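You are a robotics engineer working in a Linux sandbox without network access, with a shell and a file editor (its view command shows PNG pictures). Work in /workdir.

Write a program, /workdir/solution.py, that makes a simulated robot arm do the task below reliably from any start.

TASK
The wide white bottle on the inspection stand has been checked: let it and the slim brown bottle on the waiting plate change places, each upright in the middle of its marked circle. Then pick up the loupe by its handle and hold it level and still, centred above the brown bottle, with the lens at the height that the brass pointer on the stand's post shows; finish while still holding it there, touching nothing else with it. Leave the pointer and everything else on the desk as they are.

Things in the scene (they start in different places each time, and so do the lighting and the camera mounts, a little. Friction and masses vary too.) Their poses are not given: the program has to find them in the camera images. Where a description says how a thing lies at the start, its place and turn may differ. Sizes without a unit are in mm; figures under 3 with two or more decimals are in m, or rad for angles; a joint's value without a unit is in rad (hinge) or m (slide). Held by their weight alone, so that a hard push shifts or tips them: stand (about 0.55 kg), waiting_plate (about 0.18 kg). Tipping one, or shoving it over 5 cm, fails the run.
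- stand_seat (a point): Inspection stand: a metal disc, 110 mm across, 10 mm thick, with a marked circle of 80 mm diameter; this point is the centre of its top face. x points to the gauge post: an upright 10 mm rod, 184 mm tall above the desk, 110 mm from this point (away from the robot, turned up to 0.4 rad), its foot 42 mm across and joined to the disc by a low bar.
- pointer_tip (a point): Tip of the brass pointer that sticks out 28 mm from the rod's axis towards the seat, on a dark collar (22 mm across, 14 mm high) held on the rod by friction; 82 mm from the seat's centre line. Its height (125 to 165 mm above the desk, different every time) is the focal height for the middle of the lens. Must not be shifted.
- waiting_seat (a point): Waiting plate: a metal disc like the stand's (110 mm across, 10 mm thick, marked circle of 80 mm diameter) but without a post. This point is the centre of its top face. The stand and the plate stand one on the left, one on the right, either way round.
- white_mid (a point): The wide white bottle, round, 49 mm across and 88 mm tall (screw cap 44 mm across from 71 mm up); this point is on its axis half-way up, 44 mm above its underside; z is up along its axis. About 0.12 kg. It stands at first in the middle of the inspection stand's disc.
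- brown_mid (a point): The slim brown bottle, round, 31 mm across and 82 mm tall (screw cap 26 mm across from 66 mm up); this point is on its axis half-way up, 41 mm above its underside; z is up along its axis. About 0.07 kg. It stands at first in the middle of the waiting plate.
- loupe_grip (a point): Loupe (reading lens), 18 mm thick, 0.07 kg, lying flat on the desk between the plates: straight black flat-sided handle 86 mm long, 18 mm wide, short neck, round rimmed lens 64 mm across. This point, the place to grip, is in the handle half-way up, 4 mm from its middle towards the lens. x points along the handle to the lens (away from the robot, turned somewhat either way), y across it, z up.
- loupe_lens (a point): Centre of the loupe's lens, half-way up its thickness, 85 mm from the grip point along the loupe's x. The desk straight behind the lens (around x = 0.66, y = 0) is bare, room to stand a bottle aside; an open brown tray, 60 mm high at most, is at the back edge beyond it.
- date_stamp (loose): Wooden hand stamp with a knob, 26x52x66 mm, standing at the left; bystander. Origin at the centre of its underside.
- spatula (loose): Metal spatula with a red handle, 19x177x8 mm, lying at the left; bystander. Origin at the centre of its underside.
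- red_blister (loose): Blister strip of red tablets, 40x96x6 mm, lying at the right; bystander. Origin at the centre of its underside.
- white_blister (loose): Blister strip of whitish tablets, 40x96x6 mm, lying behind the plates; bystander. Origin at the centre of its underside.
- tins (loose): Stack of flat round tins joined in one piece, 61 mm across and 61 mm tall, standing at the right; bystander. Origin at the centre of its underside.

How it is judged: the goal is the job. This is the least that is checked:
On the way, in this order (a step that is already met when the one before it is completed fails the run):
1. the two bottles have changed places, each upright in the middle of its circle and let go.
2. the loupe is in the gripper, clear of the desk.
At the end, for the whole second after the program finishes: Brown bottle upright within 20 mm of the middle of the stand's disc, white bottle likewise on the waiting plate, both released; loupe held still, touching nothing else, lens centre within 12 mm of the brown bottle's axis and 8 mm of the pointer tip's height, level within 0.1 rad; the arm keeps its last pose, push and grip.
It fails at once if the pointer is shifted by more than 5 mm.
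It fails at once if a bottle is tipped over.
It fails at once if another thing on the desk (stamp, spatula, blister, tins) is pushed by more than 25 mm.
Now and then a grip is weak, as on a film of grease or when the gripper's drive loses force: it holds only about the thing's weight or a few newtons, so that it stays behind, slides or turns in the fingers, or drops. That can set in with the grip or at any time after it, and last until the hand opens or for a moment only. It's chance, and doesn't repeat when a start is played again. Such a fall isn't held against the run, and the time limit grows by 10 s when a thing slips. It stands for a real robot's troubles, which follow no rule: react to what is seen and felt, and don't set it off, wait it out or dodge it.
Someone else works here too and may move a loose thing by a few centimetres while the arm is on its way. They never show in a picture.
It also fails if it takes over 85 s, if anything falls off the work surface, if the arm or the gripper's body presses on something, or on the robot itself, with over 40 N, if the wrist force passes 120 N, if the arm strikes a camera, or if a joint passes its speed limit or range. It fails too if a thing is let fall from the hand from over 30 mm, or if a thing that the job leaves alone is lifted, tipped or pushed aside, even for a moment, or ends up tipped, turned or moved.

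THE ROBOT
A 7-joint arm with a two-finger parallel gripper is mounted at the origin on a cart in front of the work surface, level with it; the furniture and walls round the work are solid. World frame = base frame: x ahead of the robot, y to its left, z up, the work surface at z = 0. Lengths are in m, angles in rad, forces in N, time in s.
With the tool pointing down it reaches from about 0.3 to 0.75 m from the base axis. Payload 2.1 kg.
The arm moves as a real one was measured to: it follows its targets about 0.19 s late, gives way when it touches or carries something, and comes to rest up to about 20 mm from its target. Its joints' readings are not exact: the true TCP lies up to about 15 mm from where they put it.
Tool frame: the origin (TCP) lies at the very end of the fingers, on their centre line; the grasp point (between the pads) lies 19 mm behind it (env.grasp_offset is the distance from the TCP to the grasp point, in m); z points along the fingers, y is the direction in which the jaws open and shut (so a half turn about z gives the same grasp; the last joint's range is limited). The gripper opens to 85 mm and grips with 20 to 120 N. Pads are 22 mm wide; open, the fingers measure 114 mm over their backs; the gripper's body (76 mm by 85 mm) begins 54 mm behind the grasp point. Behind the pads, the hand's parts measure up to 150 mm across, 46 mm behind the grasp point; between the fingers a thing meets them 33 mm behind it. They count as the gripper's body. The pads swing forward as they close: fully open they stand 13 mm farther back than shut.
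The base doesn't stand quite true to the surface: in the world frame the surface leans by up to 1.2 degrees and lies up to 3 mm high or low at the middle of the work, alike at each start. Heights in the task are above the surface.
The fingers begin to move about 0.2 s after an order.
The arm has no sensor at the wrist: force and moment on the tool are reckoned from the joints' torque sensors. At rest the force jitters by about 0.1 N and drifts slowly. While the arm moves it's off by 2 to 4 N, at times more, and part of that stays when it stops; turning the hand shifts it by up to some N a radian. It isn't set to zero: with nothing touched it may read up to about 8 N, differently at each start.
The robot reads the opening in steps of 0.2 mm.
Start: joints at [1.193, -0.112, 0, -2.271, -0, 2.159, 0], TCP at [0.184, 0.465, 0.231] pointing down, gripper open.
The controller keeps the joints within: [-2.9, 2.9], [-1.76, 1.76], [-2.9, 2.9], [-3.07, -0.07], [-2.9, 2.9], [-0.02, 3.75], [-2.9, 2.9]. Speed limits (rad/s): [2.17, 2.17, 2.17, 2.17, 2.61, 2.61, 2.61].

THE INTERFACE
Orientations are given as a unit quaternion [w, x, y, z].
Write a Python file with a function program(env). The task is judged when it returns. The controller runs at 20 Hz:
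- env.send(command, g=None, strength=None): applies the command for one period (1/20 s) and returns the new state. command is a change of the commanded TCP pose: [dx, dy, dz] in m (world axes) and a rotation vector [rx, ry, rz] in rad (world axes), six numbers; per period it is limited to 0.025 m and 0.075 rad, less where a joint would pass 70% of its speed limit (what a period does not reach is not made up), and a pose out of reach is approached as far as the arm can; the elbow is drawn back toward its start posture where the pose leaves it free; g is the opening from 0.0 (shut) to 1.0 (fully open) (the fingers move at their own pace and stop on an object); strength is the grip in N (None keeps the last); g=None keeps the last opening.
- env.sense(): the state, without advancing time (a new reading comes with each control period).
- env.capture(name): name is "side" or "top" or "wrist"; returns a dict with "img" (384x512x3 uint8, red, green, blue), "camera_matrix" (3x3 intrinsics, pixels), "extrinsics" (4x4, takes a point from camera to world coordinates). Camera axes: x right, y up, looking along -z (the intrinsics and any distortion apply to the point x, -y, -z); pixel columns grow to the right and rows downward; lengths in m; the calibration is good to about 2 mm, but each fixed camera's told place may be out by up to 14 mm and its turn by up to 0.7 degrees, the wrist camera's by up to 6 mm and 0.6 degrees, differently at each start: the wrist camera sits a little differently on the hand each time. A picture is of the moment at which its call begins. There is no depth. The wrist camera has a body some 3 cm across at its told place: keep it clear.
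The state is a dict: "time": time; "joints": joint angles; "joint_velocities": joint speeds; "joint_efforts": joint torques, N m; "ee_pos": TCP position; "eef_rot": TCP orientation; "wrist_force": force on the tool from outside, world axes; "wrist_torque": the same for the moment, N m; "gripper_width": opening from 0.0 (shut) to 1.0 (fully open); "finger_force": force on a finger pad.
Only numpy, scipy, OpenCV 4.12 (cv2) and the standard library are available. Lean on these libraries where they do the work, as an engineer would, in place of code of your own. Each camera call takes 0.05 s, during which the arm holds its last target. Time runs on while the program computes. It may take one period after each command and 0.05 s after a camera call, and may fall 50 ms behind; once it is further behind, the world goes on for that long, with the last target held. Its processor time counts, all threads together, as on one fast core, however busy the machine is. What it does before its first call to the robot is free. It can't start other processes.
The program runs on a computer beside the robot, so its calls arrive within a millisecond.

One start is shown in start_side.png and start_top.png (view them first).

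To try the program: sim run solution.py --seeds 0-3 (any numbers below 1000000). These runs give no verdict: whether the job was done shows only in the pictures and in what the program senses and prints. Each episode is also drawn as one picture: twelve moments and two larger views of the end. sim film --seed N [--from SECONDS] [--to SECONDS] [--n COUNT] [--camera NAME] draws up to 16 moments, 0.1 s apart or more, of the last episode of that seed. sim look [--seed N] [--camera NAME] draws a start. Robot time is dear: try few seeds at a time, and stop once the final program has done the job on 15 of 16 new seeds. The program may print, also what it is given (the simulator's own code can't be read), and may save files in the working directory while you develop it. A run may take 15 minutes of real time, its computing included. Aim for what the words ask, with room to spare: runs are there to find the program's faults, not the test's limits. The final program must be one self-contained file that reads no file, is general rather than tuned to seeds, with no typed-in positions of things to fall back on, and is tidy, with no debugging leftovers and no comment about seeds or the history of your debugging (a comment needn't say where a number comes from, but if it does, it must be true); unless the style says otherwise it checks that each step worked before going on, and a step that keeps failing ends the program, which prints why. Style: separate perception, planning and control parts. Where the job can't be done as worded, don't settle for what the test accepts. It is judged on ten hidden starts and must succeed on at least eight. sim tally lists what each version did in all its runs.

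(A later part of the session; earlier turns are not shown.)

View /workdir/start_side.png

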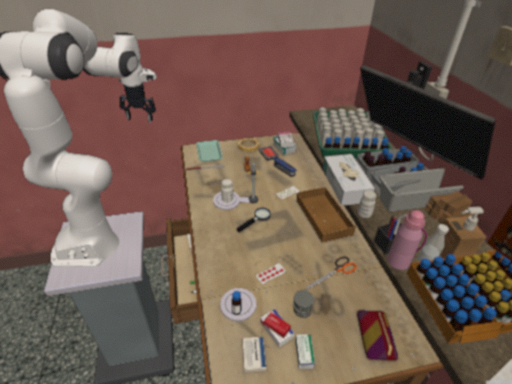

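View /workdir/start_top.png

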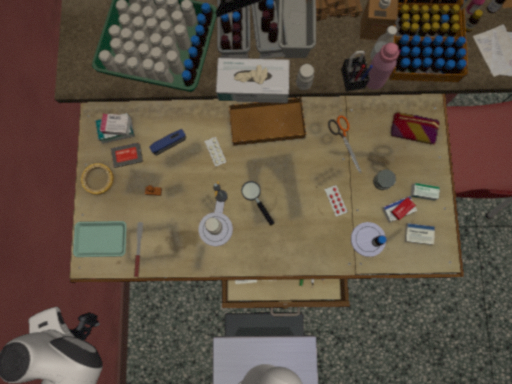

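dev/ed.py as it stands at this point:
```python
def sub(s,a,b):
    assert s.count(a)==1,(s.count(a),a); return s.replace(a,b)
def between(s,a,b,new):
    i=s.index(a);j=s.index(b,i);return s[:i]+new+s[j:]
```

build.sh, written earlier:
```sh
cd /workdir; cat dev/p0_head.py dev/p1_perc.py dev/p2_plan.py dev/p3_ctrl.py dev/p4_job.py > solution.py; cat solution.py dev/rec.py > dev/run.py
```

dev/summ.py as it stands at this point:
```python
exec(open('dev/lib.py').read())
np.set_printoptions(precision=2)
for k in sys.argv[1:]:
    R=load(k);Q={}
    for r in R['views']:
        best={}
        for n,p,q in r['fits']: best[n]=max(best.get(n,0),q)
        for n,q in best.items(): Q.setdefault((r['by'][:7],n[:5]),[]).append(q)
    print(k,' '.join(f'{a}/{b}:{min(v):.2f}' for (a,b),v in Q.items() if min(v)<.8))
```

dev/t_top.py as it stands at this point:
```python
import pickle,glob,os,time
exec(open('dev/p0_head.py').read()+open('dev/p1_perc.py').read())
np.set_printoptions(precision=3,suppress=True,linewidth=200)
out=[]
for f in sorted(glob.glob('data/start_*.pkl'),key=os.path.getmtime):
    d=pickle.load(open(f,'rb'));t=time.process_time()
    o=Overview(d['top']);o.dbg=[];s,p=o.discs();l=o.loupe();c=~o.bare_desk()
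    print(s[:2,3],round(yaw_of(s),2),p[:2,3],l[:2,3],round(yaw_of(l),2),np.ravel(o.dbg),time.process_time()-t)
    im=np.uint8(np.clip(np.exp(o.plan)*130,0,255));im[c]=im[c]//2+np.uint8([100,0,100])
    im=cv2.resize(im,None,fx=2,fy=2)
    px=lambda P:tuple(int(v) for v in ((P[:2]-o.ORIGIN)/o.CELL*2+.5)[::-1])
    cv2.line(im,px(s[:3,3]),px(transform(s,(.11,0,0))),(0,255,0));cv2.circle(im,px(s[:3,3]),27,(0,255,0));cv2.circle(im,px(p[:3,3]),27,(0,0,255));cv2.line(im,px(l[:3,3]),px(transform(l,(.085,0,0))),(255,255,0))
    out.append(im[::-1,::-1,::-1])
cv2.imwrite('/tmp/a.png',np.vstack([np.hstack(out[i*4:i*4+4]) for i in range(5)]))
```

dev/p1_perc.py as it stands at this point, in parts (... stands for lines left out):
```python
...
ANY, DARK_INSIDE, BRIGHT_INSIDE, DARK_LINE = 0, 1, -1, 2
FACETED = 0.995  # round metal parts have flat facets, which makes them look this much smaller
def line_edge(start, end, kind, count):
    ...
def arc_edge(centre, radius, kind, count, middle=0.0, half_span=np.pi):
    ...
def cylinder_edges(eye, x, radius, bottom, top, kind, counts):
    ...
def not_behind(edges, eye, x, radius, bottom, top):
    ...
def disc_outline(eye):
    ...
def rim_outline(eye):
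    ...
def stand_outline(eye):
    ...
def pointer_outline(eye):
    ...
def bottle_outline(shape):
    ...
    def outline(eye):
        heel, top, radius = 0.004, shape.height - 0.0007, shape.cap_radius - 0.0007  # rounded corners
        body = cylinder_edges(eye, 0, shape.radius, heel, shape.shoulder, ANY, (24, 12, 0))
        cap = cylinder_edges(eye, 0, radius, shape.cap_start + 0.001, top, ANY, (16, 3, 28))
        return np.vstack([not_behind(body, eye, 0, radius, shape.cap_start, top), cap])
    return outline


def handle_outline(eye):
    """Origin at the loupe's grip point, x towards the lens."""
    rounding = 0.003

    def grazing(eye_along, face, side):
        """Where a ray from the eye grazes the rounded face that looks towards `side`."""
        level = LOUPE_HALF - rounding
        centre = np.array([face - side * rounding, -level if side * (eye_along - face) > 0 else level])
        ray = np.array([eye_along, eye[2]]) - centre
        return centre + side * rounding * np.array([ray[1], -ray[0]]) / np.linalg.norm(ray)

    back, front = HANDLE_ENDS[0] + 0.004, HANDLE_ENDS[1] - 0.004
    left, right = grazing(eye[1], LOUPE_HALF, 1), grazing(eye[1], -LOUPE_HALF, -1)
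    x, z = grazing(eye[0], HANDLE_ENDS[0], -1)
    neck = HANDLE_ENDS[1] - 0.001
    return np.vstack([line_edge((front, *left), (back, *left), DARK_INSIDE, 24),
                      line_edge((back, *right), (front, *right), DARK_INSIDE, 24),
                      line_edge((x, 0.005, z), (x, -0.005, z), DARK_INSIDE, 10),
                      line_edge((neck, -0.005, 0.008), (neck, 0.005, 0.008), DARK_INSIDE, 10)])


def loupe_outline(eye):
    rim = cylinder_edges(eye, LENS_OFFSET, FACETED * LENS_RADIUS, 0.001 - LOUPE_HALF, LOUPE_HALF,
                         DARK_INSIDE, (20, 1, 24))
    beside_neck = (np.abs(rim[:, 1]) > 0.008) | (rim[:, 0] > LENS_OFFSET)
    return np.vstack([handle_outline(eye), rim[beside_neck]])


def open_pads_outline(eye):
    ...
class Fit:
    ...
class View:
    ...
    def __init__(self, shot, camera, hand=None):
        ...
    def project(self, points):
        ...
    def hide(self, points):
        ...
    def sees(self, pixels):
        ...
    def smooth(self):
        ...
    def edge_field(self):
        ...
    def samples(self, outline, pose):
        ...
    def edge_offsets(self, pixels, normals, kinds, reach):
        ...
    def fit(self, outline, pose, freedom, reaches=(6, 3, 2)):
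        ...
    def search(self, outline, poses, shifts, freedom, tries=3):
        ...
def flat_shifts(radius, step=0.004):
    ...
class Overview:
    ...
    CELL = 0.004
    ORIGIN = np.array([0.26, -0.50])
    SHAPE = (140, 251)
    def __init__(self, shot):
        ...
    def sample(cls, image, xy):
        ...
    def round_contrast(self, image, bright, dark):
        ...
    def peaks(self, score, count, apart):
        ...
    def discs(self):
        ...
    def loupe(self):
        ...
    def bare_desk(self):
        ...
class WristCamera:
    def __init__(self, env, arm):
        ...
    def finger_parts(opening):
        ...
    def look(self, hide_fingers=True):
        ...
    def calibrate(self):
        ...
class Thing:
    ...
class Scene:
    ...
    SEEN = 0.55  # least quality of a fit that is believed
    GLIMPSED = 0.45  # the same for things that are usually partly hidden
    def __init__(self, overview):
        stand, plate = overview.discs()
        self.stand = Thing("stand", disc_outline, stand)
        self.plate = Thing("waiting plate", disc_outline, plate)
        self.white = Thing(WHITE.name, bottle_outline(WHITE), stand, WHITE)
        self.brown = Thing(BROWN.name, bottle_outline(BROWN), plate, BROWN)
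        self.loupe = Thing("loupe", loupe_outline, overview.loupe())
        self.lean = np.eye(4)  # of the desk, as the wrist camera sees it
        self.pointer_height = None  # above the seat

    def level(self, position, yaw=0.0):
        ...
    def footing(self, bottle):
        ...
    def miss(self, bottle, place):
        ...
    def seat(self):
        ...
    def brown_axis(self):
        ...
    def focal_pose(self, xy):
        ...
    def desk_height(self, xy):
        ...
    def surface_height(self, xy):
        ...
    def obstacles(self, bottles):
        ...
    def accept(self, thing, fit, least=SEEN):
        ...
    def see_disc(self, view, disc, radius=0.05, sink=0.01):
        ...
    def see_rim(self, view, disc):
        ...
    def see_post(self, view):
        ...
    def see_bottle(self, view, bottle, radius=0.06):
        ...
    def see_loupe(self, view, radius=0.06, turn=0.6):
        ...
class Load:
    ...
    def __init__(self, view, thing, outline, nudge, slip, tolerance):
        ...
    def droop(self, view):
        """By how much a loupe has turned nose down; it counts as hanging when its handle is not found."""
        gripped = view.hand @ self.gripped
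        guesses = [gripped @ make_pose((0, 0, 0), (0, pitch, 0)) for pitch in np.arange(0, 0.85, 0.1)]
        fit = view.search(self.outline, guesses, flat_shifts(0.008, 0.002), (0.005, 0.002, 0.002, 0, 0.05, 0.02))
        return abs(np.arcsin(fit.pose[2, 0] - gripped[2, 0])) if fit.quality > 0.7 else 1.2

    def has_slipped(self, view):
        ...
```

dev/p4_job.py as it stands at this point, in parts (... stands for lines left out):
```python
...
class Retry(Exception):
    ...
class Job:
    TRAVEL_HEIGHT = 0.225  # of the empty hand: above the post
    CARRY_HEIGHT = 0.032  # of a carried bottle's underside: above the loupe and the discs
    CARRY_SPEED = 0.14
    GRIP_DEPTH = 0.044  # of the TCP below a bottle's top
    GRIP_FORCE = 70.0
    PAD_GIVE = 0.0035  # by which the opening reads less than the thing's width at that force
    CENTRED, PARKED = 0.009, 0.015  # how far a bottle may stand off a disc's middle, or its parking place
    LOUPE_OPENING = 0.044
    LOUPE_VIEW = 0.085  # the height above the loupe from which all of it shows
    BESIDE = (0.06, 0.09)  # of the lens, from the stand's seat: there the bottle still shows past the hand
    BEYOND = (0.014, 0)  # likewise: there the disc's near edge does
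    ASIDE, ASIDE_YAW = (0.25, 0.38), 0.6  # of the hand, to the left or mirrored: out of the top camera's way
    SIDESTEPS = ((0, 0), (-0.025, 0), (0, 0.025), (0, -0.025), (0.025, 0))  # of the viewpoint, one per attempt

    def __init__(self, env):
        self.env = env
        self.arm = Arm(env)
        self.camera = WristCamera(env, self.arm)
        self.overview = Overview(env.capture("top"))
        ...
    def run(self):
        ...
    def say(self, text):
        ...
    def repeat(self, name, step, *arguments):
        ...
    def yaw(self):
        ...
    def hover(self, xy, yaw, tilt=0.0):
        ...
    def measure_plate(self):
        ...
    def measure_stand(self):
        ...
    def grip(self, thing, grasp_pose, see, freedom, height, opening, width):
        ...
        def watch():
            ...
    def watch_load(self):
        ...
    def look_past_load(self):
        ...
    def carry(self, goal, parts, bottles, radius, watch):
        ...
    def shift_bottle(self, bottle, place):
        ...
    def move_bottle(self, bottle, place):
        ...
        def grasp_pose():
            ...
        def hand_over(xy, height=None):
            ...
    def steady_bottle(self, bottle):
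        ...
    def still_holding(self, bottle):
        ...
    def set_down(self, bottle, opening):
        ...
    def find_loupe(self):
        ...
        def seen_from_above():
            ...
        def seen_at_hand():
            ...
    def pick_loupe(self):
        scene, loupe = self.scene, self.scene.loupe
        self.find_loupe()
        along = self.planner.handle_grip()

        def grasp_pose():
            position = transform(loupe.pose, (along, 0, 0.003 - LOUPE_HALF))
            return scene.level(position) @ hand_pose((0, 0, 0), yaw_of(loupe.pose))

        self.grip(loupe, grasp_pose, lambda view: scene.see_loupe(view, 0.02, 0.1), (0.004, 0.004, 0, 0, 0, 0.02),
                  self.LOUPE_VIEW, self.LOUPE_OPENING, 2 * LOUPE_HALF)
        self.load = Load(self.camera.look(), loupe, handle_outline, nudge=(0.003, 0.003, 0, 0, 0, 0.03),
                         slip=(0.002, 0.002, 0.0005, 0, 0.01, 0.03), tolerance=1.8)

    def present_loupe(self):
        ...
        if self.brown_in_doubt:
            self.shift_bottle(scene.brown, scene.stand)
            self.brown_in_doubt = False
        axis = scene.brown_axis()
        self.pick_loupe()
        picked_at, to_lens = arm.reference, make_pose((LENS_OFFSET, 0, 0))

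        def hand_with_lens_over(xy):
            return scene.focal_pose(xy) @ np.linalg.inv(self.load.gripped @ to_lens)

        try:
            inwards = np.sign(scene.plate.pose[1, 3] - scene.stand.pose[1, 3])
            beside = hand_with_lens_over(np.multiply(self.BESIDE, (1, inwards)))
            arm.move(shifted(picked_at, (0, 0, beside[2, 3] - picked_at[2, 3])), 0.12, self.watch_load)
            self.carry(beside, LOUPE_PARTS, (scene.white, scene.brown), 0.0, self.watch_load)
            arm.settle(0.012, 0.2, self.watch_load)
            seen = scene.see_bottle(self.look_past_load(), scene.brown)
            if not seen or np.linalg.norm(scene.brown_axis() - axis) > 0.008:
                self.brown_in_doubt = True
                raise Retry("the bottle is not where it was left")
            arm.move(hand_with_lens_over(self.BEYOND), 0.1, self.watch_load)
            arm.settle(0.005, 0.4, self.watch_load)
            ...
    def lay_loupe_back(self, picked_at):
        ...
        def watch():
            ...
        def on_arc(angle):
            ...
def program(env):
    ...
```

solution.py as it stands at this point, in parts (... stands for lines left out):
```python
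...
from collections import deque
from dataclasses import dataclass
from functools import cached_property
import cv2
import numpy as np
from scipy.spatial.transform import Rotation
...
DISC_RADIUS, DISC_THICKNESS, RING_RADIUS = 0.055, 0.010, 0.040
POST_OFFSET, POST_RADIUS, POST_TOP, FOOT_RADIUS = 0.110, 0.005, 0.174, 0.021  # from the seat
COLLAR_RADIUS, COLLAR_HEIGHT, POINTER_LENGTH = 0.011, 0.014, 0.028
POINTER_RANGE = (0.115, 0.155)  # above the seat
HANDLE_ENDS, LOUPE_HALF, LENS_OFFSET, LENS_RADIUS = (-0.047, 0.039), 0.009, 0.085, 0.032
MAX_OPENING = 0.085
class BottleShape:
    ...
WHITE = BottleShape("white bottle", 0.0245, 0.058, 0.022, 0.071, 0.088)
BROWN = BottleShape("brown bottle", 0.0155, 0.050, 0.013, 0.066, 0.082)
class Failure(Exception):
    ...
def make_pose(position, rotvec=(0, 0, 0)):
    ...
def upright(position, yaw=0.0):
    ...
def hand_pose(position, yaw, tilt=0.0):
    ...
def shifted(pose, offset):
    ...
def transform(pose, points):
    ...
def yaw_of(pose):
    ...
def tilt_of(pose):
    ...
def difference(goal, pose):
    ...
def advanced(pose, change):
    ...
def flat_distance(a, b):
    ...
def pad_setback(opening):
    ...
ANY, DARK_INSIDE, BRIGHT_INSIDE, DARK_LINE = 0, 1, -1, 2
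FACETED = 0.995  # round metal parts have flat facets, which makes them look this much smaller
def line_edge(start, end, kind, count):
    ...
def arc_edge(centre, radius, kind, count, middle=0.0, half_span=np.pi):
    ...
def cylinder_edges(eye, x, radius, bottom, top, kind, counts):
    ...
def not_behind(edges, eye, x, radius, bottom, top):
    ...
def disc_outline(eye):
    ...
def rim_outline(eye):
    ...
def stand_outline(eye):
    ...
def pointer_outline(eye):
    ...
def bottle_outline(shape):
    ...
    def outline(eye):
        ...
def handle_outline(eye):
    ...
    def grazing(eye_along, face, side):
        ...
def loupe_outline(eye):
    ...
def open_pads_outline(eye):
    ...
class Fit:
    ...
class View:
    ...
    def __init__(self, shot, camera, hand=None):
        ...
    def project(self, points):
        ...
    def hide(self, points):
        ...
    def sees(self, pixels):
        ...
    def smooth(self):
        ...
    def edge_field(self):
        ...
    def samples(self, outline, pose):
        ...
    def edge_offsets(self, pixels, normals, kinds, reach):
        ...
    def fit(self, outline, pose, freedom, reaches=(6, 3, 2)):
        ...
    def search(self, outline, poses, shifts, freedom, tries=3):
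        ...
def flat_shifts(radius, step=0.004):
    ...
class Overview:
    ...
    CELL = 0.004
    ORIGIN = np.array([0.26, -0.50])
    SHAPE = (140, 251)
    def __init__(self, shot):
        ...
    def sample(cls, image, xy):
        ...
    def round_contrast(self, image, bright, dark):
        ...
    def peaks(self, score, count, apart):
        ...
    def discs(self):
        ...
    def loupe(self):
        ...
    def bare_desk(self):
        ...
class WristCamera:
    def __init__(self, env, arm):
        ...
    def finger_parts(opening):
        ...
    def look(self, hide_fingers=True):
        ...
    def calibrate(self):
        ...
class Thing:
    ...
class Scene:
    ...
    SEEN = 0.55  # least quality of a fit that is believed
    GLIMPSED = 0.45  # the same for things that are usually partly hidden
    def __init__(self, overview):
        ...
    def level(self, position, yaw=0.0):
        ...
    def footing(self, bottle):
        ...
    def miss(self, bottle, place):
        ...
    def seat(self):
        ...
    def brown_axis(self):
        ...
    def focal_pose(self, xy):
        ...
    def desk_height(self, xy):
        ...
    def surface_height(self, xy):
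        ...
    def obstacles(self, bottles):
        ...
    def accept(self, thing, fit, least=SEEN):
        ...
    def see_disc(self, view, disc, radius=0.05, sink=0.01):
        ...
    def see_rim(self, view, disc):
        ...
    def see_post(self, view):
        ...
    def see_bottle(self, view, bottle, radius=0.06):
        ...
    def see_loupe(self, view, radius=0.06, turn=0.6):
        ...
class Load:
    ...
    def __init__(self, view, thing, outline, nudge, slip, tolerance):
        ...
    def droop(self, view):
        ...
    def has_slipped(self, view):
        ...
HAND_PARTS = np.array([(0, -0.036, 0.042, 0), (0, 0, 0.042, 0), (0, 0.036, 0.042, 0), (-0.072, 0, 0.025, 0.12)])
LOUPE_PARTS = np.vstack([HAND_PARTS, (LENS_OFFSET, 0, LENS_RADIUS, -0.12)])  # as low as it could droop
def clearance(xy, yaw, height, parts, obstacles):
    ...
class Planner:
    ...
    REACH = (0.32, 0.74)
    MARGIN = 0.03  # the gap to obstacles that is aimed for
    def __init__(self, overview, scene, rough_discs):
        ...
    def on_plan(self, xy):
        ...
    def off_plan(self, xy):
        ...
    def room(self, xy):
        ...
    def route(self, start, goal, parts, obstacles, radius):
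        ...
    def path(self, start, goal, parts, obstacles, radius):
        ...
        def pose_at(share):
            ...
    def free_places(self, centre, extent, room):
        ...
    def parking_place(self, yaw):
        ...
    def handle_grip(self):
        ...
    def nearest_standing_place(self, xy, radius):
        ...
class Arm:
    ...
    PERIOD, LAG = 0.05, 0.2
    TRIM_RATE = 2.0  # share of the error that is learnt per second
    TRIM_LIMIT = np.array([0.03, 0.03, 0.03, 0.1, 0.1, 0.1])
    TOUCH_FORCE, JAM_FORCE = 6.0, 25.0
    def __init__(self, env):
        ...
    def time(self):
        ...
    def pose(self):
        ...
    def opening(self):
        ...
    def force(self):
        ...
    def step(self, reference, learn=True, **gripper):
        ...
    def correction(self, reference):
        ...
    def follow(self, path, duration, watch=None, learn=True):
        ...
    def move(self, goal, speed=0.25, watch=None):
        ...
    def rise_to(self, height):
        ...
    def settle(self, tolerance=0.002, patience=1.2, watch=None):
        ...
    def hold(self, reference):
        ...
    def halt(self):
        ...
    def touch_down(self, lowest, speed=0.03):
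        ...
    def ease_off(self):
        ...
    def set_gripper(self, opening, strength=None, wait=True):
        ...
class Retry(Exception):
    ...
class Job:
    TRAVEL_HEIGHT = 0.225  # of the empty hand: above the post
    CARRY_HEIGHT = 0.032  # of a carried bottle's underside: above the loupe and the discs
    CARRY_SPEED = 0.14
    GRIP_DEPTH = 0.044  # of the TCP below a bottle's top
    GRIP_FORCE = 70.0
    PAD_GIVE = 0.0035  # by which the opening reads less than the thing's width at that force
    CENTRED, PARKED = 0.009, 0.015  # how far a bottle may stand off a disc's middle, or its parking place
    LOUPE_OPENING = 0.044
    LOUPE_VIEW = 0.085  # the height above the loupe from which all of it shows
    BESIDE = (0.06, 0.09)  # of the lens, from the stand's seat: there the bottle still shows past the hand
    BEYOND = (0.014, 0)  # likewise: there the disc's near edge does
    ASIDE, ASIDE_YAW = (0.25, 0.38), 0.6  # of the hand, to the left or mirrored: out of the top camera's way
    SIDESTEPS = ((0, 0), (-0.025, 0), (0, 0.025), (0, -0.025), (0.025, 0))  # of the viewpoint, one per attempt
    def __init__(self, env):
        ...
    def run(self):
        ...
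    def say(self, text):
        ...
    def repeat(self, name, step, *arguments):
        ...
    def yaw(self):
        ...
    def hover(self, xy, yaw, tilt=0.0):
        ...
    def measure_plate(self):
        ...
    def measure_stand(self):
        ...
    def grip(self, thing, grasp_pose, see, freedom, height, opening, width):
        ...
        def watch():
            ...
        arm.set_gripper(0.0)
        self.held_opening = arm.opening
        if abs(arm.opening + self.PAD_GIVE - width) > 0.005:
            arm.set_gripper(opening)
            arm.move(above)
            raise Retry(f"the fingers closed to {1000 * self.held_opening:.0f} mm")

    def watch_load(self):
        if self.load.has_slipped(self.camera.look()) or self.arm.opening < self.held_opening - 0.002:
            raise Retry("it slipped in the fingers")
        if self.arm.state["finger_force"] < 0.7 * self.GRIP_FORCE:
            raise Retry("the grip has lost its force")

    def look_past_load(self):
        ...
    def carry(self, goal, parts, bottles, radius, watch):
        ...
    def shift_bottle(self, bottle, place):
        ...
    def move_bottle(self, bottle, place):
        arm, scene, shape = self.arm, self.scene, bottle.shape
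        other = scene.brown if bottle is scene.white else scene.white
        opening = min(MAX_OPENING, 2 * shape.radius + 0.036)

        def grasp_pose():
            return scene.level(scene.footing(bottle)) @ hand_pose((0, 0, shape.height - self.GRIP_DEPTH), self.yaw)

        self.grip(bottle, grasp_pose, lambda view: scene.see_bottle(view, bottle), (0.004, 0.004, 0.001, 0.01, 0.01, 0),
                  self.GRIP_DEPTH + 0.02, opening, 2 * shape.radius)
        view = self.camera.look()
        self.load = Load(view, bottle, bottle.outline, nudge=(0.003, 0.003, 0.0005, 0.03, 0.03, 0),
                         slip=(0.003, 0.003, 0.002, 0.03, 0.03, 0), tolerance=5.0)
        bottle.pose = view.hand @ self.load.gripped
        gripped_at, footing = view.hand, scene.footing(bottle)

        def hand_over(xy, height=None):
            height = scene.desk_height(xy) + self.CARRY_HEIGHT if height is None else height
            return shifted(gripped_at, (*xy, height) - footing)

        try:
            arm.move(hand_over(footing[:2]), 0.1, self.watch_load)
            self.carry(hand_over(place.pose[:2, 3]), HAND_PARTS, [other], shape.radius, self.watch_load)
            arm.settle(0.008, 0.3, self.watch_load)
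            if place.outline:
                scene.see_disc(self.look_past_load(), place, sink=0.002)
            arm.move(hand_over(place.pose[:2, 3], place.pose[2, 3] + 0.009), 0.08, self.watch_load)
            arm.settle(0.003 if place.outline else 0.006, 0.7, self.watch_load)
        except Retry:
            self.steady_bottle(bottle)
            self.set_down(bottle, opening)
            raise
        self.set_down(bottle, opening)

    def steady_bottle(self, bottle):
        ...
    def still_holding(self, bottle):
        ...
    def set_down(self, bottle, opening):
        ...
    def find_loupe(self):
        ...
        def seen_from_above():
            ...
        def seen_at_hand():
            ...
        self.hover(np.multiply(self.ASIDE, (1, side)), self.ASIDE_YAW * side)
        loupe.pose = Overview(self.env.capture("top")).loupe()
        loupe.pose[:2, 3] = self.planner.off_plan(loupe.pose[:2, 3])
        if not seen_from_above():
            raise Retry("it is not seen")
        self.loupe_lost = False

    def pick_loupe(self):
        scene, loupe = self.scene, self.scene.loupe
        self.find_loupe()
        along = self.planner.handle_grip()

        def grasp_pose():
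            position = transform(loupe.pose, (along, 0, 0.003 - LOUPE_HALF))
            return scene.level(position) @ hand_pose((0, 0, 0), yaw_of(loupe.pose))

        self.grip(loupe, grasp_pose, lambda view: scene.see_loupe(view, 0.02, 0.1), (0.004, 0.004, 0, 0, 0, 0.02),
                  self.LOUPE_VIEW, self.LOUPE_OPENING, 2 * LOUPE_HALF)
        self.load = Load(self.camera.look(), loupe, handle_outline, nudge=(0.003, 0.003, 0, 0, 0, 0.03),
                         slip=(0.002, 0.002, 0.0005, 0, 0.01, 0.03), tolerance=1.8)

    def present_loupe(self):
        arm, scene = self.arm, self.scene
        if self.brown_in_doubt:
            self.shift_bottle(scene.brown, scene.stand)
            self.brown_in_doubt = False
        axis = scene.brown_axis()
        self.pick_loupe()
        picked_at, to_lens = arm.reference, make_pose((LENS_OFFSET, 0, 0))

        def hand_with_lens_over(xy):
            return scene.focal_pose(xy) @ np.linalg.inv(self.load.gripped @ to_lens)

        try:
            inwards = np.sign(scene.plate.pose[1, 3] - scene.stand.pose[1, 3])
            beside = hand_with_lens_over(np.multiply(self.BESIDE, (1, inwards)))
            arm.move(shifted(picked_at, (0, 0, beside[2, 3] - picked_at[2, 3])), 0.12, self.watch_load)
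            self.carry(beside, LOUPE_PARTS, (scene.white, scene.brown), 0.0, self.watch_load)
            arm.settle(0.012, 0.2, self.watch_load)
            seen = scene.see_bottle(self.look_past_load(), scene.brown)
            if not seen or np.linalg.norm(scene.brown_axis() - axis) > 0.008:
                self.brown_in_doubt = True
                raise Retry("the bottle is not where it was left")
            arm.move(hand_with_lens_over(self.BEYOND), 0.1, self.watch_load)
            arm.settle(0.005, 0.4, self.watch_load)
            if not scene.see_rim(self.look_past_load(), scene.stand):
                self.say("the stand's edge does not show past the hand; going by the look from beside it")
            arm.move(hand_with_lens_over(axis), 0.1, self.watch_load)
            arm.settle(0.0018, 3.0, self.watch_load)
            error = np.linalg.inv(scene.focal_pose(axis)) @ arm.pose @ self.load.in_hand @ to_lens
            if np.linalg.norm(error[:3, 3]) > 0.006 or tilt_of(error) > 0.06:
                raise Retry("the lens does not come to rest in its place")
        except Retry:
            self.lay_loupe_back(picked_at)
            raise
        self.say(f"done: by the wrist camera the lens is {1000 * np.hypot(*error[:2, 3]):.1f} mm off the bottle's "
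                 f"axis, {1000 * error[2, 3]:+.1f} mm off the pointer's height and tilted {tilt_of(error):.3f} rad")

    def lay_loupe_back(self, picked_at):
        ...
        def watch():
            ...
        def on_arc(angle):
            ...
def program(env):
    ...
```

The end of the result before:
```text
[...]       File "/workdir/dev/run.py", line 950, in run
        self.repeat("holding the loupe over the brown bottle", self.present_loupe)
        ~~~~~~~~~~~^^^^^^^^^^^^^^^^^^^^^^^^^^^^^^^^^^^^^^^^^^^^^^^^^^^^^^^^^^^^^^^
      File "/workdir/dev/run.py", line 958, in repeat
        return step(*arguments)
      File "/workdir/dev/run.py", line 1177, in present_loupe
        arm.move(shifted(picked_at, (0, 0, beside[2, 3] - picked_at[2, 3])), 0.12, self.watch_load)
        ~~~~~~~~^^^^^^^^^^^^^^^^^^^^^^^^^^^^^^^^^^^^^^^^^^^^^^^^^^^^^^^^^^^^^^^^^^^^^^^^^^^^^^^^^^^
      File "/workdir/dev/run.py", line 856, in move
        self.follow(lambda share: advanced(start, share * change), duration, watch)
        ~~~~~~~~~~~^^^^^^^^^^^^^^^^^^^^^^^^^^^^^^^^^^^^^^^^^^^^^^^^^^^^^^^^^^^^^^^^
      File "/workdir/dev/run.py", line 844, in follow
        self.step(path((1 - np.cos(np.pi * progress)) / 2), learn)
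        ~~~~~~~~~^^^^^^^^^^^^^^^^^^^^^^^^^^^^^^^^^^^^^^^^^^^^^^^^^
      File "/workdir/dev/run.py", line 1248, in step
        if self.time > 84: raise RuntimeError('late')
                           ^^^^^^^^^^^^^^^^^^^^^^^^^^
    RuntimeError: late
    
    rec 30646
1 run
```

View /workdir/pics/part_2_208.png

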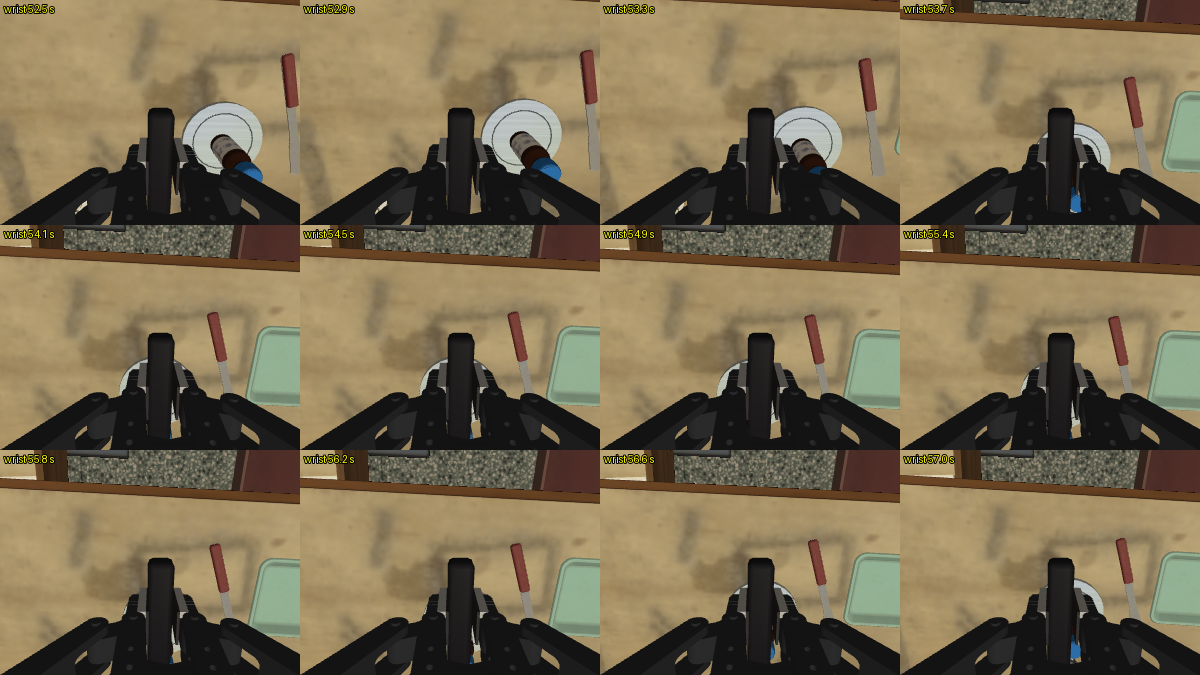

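```bash
cd /workdir && python3 - <<'E'
exec(open('dev/lib.py').read())
R=load(30646)
listing(R,46,84,skip=('watch_load','watch'))
g=None
for r in R['views']:
    if r['t']<48: continue
    if r['by']=='pick_loupe': g=np.linalg.inv(r['hand'])@r['fits'][0][1]; print('grip',g[:3,3]*1e3,rv(g),r['fits'][0][2]);k=0
    if r['by']=='watch_load':
        p=np.linalg.inv(g)@np.linalg.inv(r['hand'])@r['fits'][0][1]; k+=1
        if k%4==0 or 57.5<r['t']<60 : print('%.2f'%r['t'],p[:3,3]*1e3,rv(p)*1e3,'%.2f'%r['fits'][0][2],'%.1f'%(r['w']*1e3))
W=[r for r in R['views'] if r['by']=='watch_load' and 48<r['t']<64]
I=[[r for r in R['views'] if r['by']=='pick_loupe'][0],W[10],W[-2],W[-1]]
sheet([tile(r,3)[200:,150:700].copy() for r in I],4)
E
```

View /tmp/a.png

```text
47.25 hover [448.6 -16.3 232.1] loupe_ [434.3 -37.3  15.7] 1.00
48.75 grip [415.2 -44.7  93.7] loupe_ [432.4 -33.8  14.2] 0.97
51.35 pick_loupe [420.4 -41.7   8.8] handle [432.7 -32.1  14.3] 1.00
55.30 look_past_load [479.6 222.8 135. ] disc_o [520.8 318.3  20.3] 0.92 brown  [523.5 316.4  20.2] 0.98
56.95 look_past_load [430.4 311.6 136.9] rim_ou [523.1 322.5  20.8] 0.00
58.80 lay_loupe_back [420.7 307.5 138.1] handle [436.2 309.3 143.8] 0.76
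62.10 lay_loupe_back [415.8 -40.4 164.4] handle [428.5 -31.3 170. ] 1.00
65.85 seen_at_hand [424.8 -42.9  91.4] loupe_ [429.6 -34.5  14.4] 1.00
68.50 pick_loupe [417.6 -41.9   8.4] handle [429.9 -32.5  14.4] 1.00
72.45 look_past_load [477.1 223.1 135.4] disc_o [520.9 318.5  20.1] 0.95 brown  [523.8 316.7  20. ] 1.00
74.20 lay_loupe_back [430.1 308.7 136.1] handle [445.5 310.5 142.3] 0.88
77.50 lay_loupe_back [410.2 -37.3 165.6] handle [422.8 -28.2 171.5] 1.00
81.20 seen_at_hand [424.1 -43.   91.6] loupe_ [425.9 -34.4  14.3] 1.00
83.95 pick_loupe [422.1 -36.9   8.2] handle [426.4 -33.5  14.3] 1.00
grip [15.7  0.  -5.1] [-3.1 -0.   0. ] 1.0
51.75 [-0. -0.  0.] [0.  0.2 0.3] 1.00 15.8
52.15 [ 0. -0.  0.] [ 0.   0.3 -0.1] 1.00 15.8
52.55 [ 0. -0.  0.] [ 0.   0.3 -0.1] 1.00 15.8
52.95 [ 0. -0.  0.] [ 0.   0.3 -0.3] 1.00 15.8
53.35 [ 0. -0.  0.] [ 0.   0.3 -0.5] 1.00 15.8
53.75 [ 0. -0.  0.] [ 0.   0.2 -0.4] 1.00 15.8
54.15 [-0. -0.  0.] [ 0.   0.2 -0.5] 1.00 15.8
54.55 [-0.  -0.1 -0. ] [ 0.   0.  -0.9] 1.00 15.8
54.95 [-0.  -0.1 -0. ] [ 0.  -0.1 -0.9] 1.00 15.8
55.40 [-0.  -0.1 -0. ] [ 0.  -0.1 -1.1] 1.00 15.8
55.80 [-0.  -0.1 -0. ] [ 0.  -0.1 -1.1] 1.00 15.8
56.20 [-0.  -0.1 -0. ] [-0.  -0.2 -1.2] 1.00 15.8
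56.60 [-0.  -0.1 -0. ] [-0.  -0.1 -0.8] 0.89 15.8
57.05 [ 0.  -0.1 -0. ] [ 0.  -0.2 -0.8] 1.00 15.8
57.45 [ 0.  -0.1 -0. ] [ 0.  -0.3 -1.4] 1.00 15.8
57.55 [ 0.  -0.1 -0. ] [ 0.  -0.2 -1.5] 1.00 15.8
57.65 [ 0.  -0.1 -0. ] [ 0.  -0.3 -1.4] 1.00 15.8
57.75 [ 0.  -0.2 -0. ] [ 0.  -0.3 -1.6] 1.00 15.8
57.85 [ 0.  -0.2 -0. ] [ 0.  -0.3 -1.4] 1.00 15.8
57.95 [ 0.  -0.1 -0. ] [ 0.  -0.3 -0.3] 1.00 15.8
58.05 [ 0.  -0.1 -0. ] [-0.  -0.2  0.1] 0.89 15.8
58.15 [ 0.  0. -0.] [-0.  -0.2  2.6] 0.85 15.8
58.25 [ 0.   0.4 -0. ] [-0.  -0.3 11.9] 0.74 15.8
58.35 [ 0.   0.4 -0. ] [-0.  -0.4 13. ] 0.81 15.8
58.45 [ 0.   0.7 -0. ] [-0.  -0.5 20.6] 0.85 15.8
grip [15.6 -0.1 -5.6] [-3.1  0.  -0. ] 1.0
68.90 [ 0.  0. -0.] [-0.  -0.4  0.4] 1.00 16.0
69.30 [ 0. -0. -0.] [-0.  -0.3 -0.1] 1.00 16.0
69.70 [ 0. -0. -0.] [ 0.  -0.3 -0.4] 1.00 16.0
70.10 [ 0. -0. -0.] [-0.  -0.4 -0.4] 1.00 16.0
70.50 [ 0. -0. -0.] [ 0.  -0.4 -0.7] 1.00 16.0
70.90 [ 0. -0. -0.] [ 0.  -0.3 -1.1] 1.00 16.0
71.30 [ 0. -0. -0.] [ 0.  -0.5 -0.9] 1.00 16.0
71.70 [ 0.  -0.1 -0. ] [-0.  -0.6 -0.9] 1.00 16.0
72.10 [ 0.  -0.1 -0. ] [-0.  -0.4 -0.8] 1.00 16.0
72.55 [ 0.  -0.1 -0. ] [-0.  -0.4 -1.2] 1.00 16.0
72.95 [ 0.  -0.1 -0. ] [-0.  -0.4 -1.1] 1.00 16.0
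73.35 [ 0.  -0.1 -0. ] [-0.  -0.4 -1.3] 1.00 16.0
73.75 [ 0.  -0.1 -0. ] [ 0.  -0.5 -0.8] 0.89 16.0
grip [ 5.7 -0.1 -6. ] [-3.1  0.  -0. ] 1.0
```

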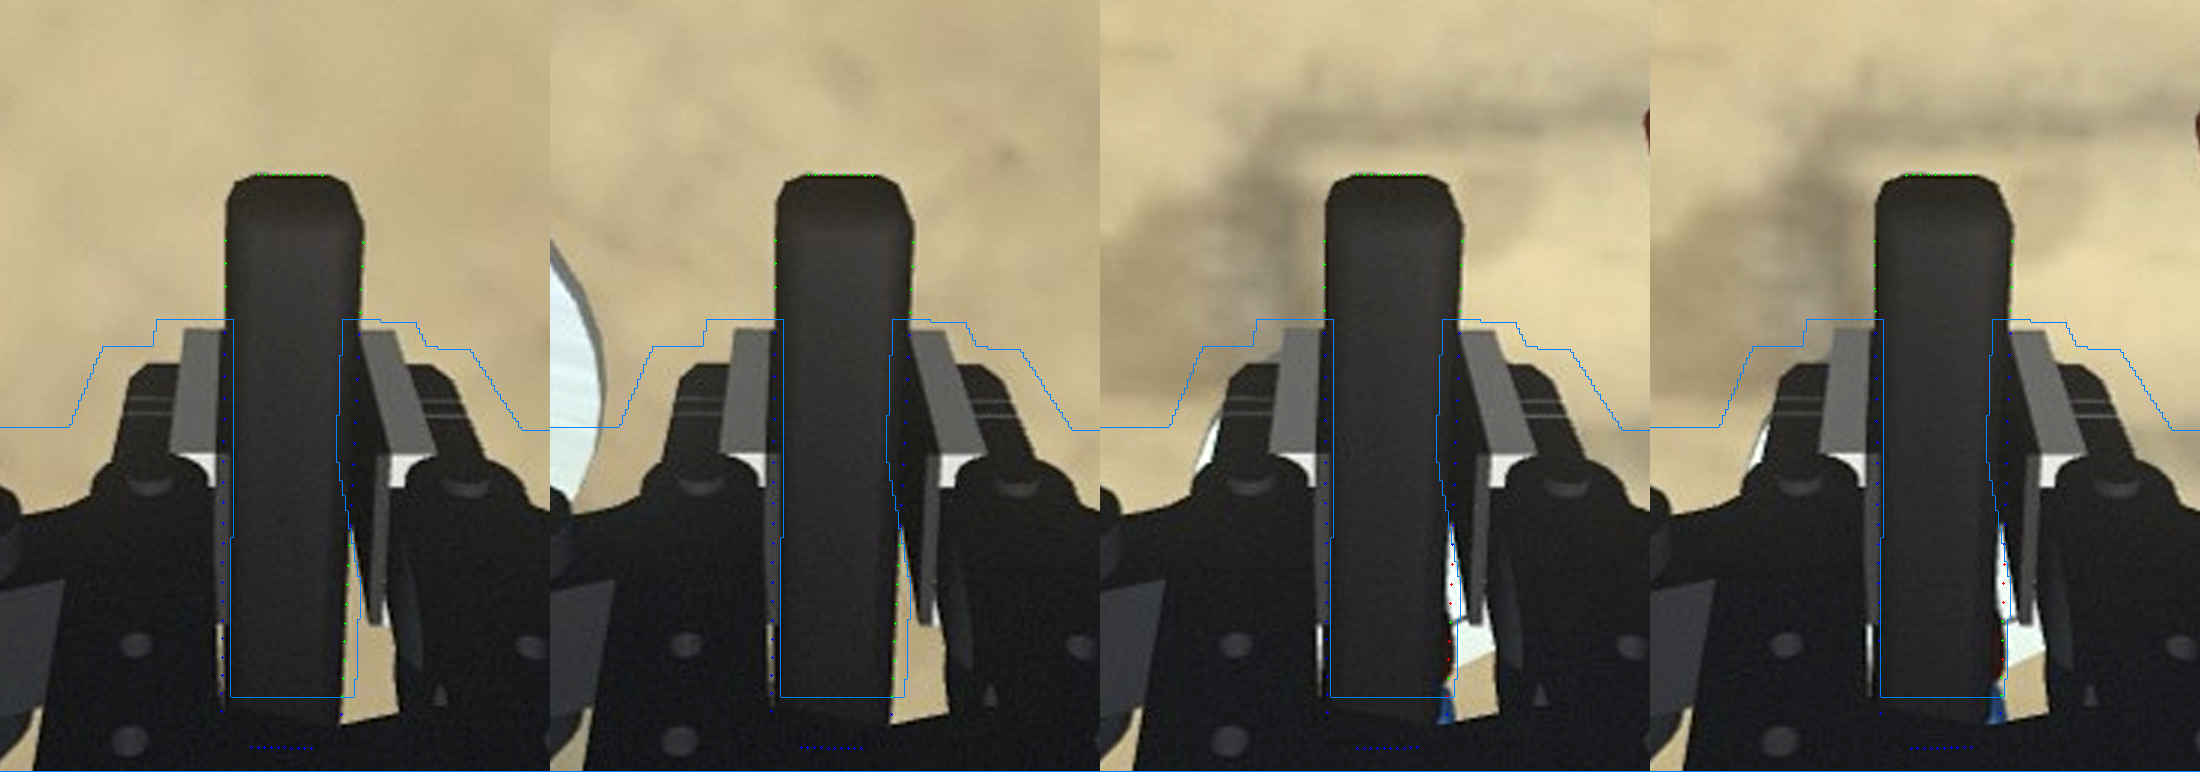

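```bash
cd /workdir && python3 - <<'E'
import sys; sys.path.insert(0,'dev')
from ed import *
s=open('dev/p1_perc.py').read()
s=sub(s,'''def handle_outline(eye):
    """Origin at the loupe's grip point, x towards the lens."""''','''def handle_outline(eye, front=HANDLE_ENDS[1] - 0.004):
    """Origin at the loupe's grip point, x towards the lens; the sides are followed as far as `front`."""''')
s=sub(s,"back, front = HANDLE_ENDS[0] + 0.004, HANDLE_ENDS[1] - 0.004\n","back = HANDLE_ENDS[0] + 0.004\n")
s=sub(s,'''def loupe_outline(eye):''','''def handle_ends_outline(eye):
    """Without the middle of the handle, where dark things show through the gaps beside the fingers."""
    return handle_outline(eye, HANDLE_ENDS[0] + 0.016)


def loupe_outline(eye):''')
s=sub(s,"fit = view.search(self.outline, guesses, flat_shifts(0.008","fit = view.search(handle_outline, guesses, flat_shifts(0.008")
open('dev/p1_perc.py','w').write(s)
s=open('dev/p4_job.py').read()
s=sub(s,"""loupe, handle_outline, nudge=(0.003, 0.003, 0, 0, 0, 0.03),
                         slip=(0.002, 0.002, 0.0005, 0, 0.01, 0.03), tolerance=1.8)""","""loupe, handle_ends_outline, nudge=(0.003, 0.003, 0, 0, 0, 0.03),
                         slip=(0.002, 0.002, 0.0005, 0, 0.01, 0), tolerance=1.8)""")
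s=between(s,"    BESIDE =","    ASIDE, ASIDE_YAW","""    BESIDE = (0.06, 0.09)  # of the lens, from the stand's seat: there the bottle still shows past the hand
    BEYOND = 0.012  # of the lens, towards the post: there the disc's near edge shows past the hand
    OVERHEAD = 0.025  # of the lens above the pointer during those two looks
""")
s=sub(s,"""        def hand_with_lens_over(xy):
            return scene.focal_pose(xy) @ np.linalg.inv(self.load.gripped @ to_lens)
""","""        def hand_with_lens_over(xy, above=0.0):
            return shifted(scene.focal_pose(xy), (0, 0, above)) @ np.linalg.inv(self.load.gripped @ to_lens)
""")
s=sub(s,"(1, inwards)))","(1, inwards)), self.OVERHEAD)")
s=sub(s,"            arm.move(hand_with_lens_over(self.BEYOND), 0.1, self.watch_load)\n",
"""            overhang = max(0.0, self.load.gripped[0, 3])  # from a grip behind the handle's middle
            arm.move(hand_with_lens_over((self.BEYOND + overhang, 0), self.OVERHEAD), 0.1, self.watch_load)
""")
open('dev/p4_job.py','w').write(s)
E
sh dev/build.sh; cat > dev/t_slip.py <<'E'
exec(open('dev/lib.py').read())
np.set_printoptions(precision=1)
for f in sorted(glob.glob('data/rec_*.pkl'),key=os.path.getmtime)[-22:]:
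    R=pickle.load(open(f,'rb')); L=None; out=[]; prev=None
    for r in R['views']:
        if r['by']=='pick_loupe':
            th=Thing('l',None,prev); v=view(r)
            L=Load(v,th,handle_ends_outline,(0.003, 0.003, 0, 0, 0, 0.03),(0.002, 0.002, 0.0005, 0, 0.01, 0),1.8)
            d=np.linalg.inv(r['fits'][0][1]@make_pose((.085,0,0)))@v.hand@L.gripped@make_pose((.085,0,0))
            out.append(['lens',d[:3,3]*1e3,'q0 %.2f'%(L.least_quality/.7),1.0,[]])
        elif r['by']=='watch_load' and L:
            v=view(r); L.tolerance=0.9; a=L.has_slipped(v); L.tolerance=1.8; b=L.has_slipped(v)
            out[-1][3]=min(out[-1][3],round(float(v.fit(L.outline,v.hand@L.gripped,L.freedom,(8,4,2)).quality),2))
            if a: out[-1][4].append(('%.1f'%r['t'],bool(b)))
        elif r['by']!='look_past_load': 
            L=None
            if r['fits'] and r['fits'][-1][0]=='loupe_outline': prev=r['fits'][-1][1]
    print(f[-9:-4],*out)
E
python3 dev/t_slip.py
python3 - <<'E'
exec(open('dev/lib.py').read())
for f in sorted(glob.glob('data/rec_*.pkl'),key=os.path.getmtime)[-22:]:
    R=pickle.load(open(f,'rb')); L=[r for r in R['views'] if r['by']=='look_past_load']
    if not L: continue
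    L=L[-1];v=view(L); sc=R['scene']; out=[]
    v.hide(v.samples(handle_ends_outline,L['hand']@sc['load'])[0])
    for d in (0,-.005):
        v.camera=make_pose((.012+max(0,sc['load'][0,3])+d,0,.14))@np.linalg.inv(sc['load']@make_pose((LENS_OFFSET,0,0)))@sc['mount']
        out.append(int(v.sees(v.samples(rim_outline,np.eye(4))[1]).sum()))
    print(out,end='')
E
```

```text
51819 ['lens', array([ 0. , -0.1, -0.1]), 'q0 1.00', 1.0, []]
02742 ['lens', array([ 0. , -0.1, -1. ]), 'q0 0.99', 0.93, []]
08445 ['lens', array([-0. ,  0. ,  0.3]), 'q0 1.00', 1.0, []]
51108 ['lens', array([ 0. ,  0.4, -0.1]), 'q0 1.00', 1.0, []]
09174 ['lens', array([ 0.1,  0.5, -0.4]), 'q0 1.00', 1.0, []]
27206 ['lens', array([ 0. ,  0. , -0.3]), 'q0 1.00', 1.0, []]
30914 ['lens', array([ 0. ,  0.1, -0.2]), 'q0 1.00', 1.0, []]
68661 ['lens', array([ 0.1,  0.3, -0.5]), 'q0 1.00', 1.0, []] ['lens', array([ 0. ,  0.2, -0.5]), 'q0 1.00', 1.0, []]
24879 ['lens', array([ 0. ,  0.8, -0. ]), 'q0 1.00', 1.0, []]
83948 ['lens', array([ 0.1, -0.1, -0.4]), 'q0 1.00', 1.0, []]
04495 ['lens', array([ 0. , -0.1, -0.2]), 'q0 1.00', 1.0, []]
53734 ['lens', array([ 0. , -0.5, -0.5]), 'q0 1.00', 1.0, []] ['lens', array([ 0. ,  0.4, -0.5]), 'q0 1.00', 1.0, []]
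88639 ['lens', array([ 0.1, -0.1, -0.7]), 'q0 1.00', 0.85, []] ['lens', array([ 0. ,  0.2, -0.7]), 'q0 1.00', 1.0, []]
08759 ['lens', array([ 0. , -0.5, -0.7]), 'q0 1.00', 1.0, [('51.8', False)]] ['lens', array([-0. , -0.5,  0.2]), 'q0 1.00', 1.0, []]
29338 ['lens', array([0. , 0.7, 0. ]), 'q0 1.00', 1.0, []]
90524 ['lens', array([-0. ,  0.5,  0. ]), 'q0 1.00', 1.0, [('51.1', False), ('51.2', False), ('51.3', False), ('51.4', False), ('51.5', False), ('51.6', False), ('51.7', False), ('51.8', False), ('52.1', False), ('52.2', False), ('52.3', False), ('52.4', False), ('52.5', False), ('52.6', False), ('52.7', False), ('52.8', False), ('52.9', False), ('53.0', False), ('53.1', False), ('53.2', False), ('53.3', False), ('53.4', False), ('53.5', False), ('53.6', False), ('53.8', False), ('53.9', False), ('54.0', False), ('54.0', False), ('54.1', False), ('54.2', False), ('54.4', False)]]
54530 ['lens', array([-0. , -0.2,  0. ]), 'q0 1.00', 1.0, []] ['lens', array([-0. ,  0.6,  0. ]), 'q0 1.00', 1.0, []]
23854 ['lens', array([ 0. , -0.4, -0. ]), 'q0 1.00', 1.0, []] ['lens', array([0. , 0.2, 0. ]), 'q0 0.88', 0.29, [('66.6', False), ('66.7', False), ('66.8', False), ('66.9', False), ('67.0', False), ('67.1', False), ('67.2', False), ('67.3', False), ('67.4', False), ('67.5', False), ('67.6', False), ('67.7', False), ('67.8', False), ('67.9', False), ('68.0', False), ('68.1', False), ('68.2', False), ('68.3', False), ('68.4', False), ('68.5', False), ('68.6', False), ('68.7', False), ('68.8', False), ('68.9', False), ('69.0', False), ('69.1', False), ('69.2', False), ('69.3', False), ('69.4', False), ('69.5', False), ('69.6', False), ('69.7', False), ('69.8', False), ('69.9', False), ('70.0', False), ('70.1', False), ('70.2', False), ('70.4', False), ('70.5', False), ('70.6', False), ('70.7', False), ('70.8', False), ('70.9', False), ('71.0', False), ('71.1', False), ('71.2', False), ('71.3', False), ('71.4', False), ('71.5', False), ('71.6', False), ('71.7', True), ('71.8',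 True), ('71.9', False), ('72.0', True), ('72.1', False), ('72.2', False), ('72.3', False), ('72.4', False), ('72.5', False)]]
89583 ['lens', array([-0. ,  0.2,  0. ]), 'q0 1.00', 1.0, []] ['lens', array([ 0. , -0.2, -0. ]), 'q0 1.00', 1.0, []]
47520 ['lens', array([-0.,  0.,  0.]), 'q0 1.00', 1.0, []]
93401
30646 ['lens', array([-0. ,  0.4,  0. ]), 'q0 1.00', 0.97, []] ['lens', array([0. , 0.4, 0. ]), 'q0 1.00', 0.98, []] ['lens', array([0. , 0.2, 0. ]), 'q0 1.00', 1.0, []]
[78, 77][72, 66][71, 61][76, 66][77, 74][78, 72][75, 68][79, 74][81, 77][72, 65][67, 60][78, 72][80, 77][95, 90][79, 75][77, 73][76, 70][71, 64][83, 77][68, 59][77, 70]
```

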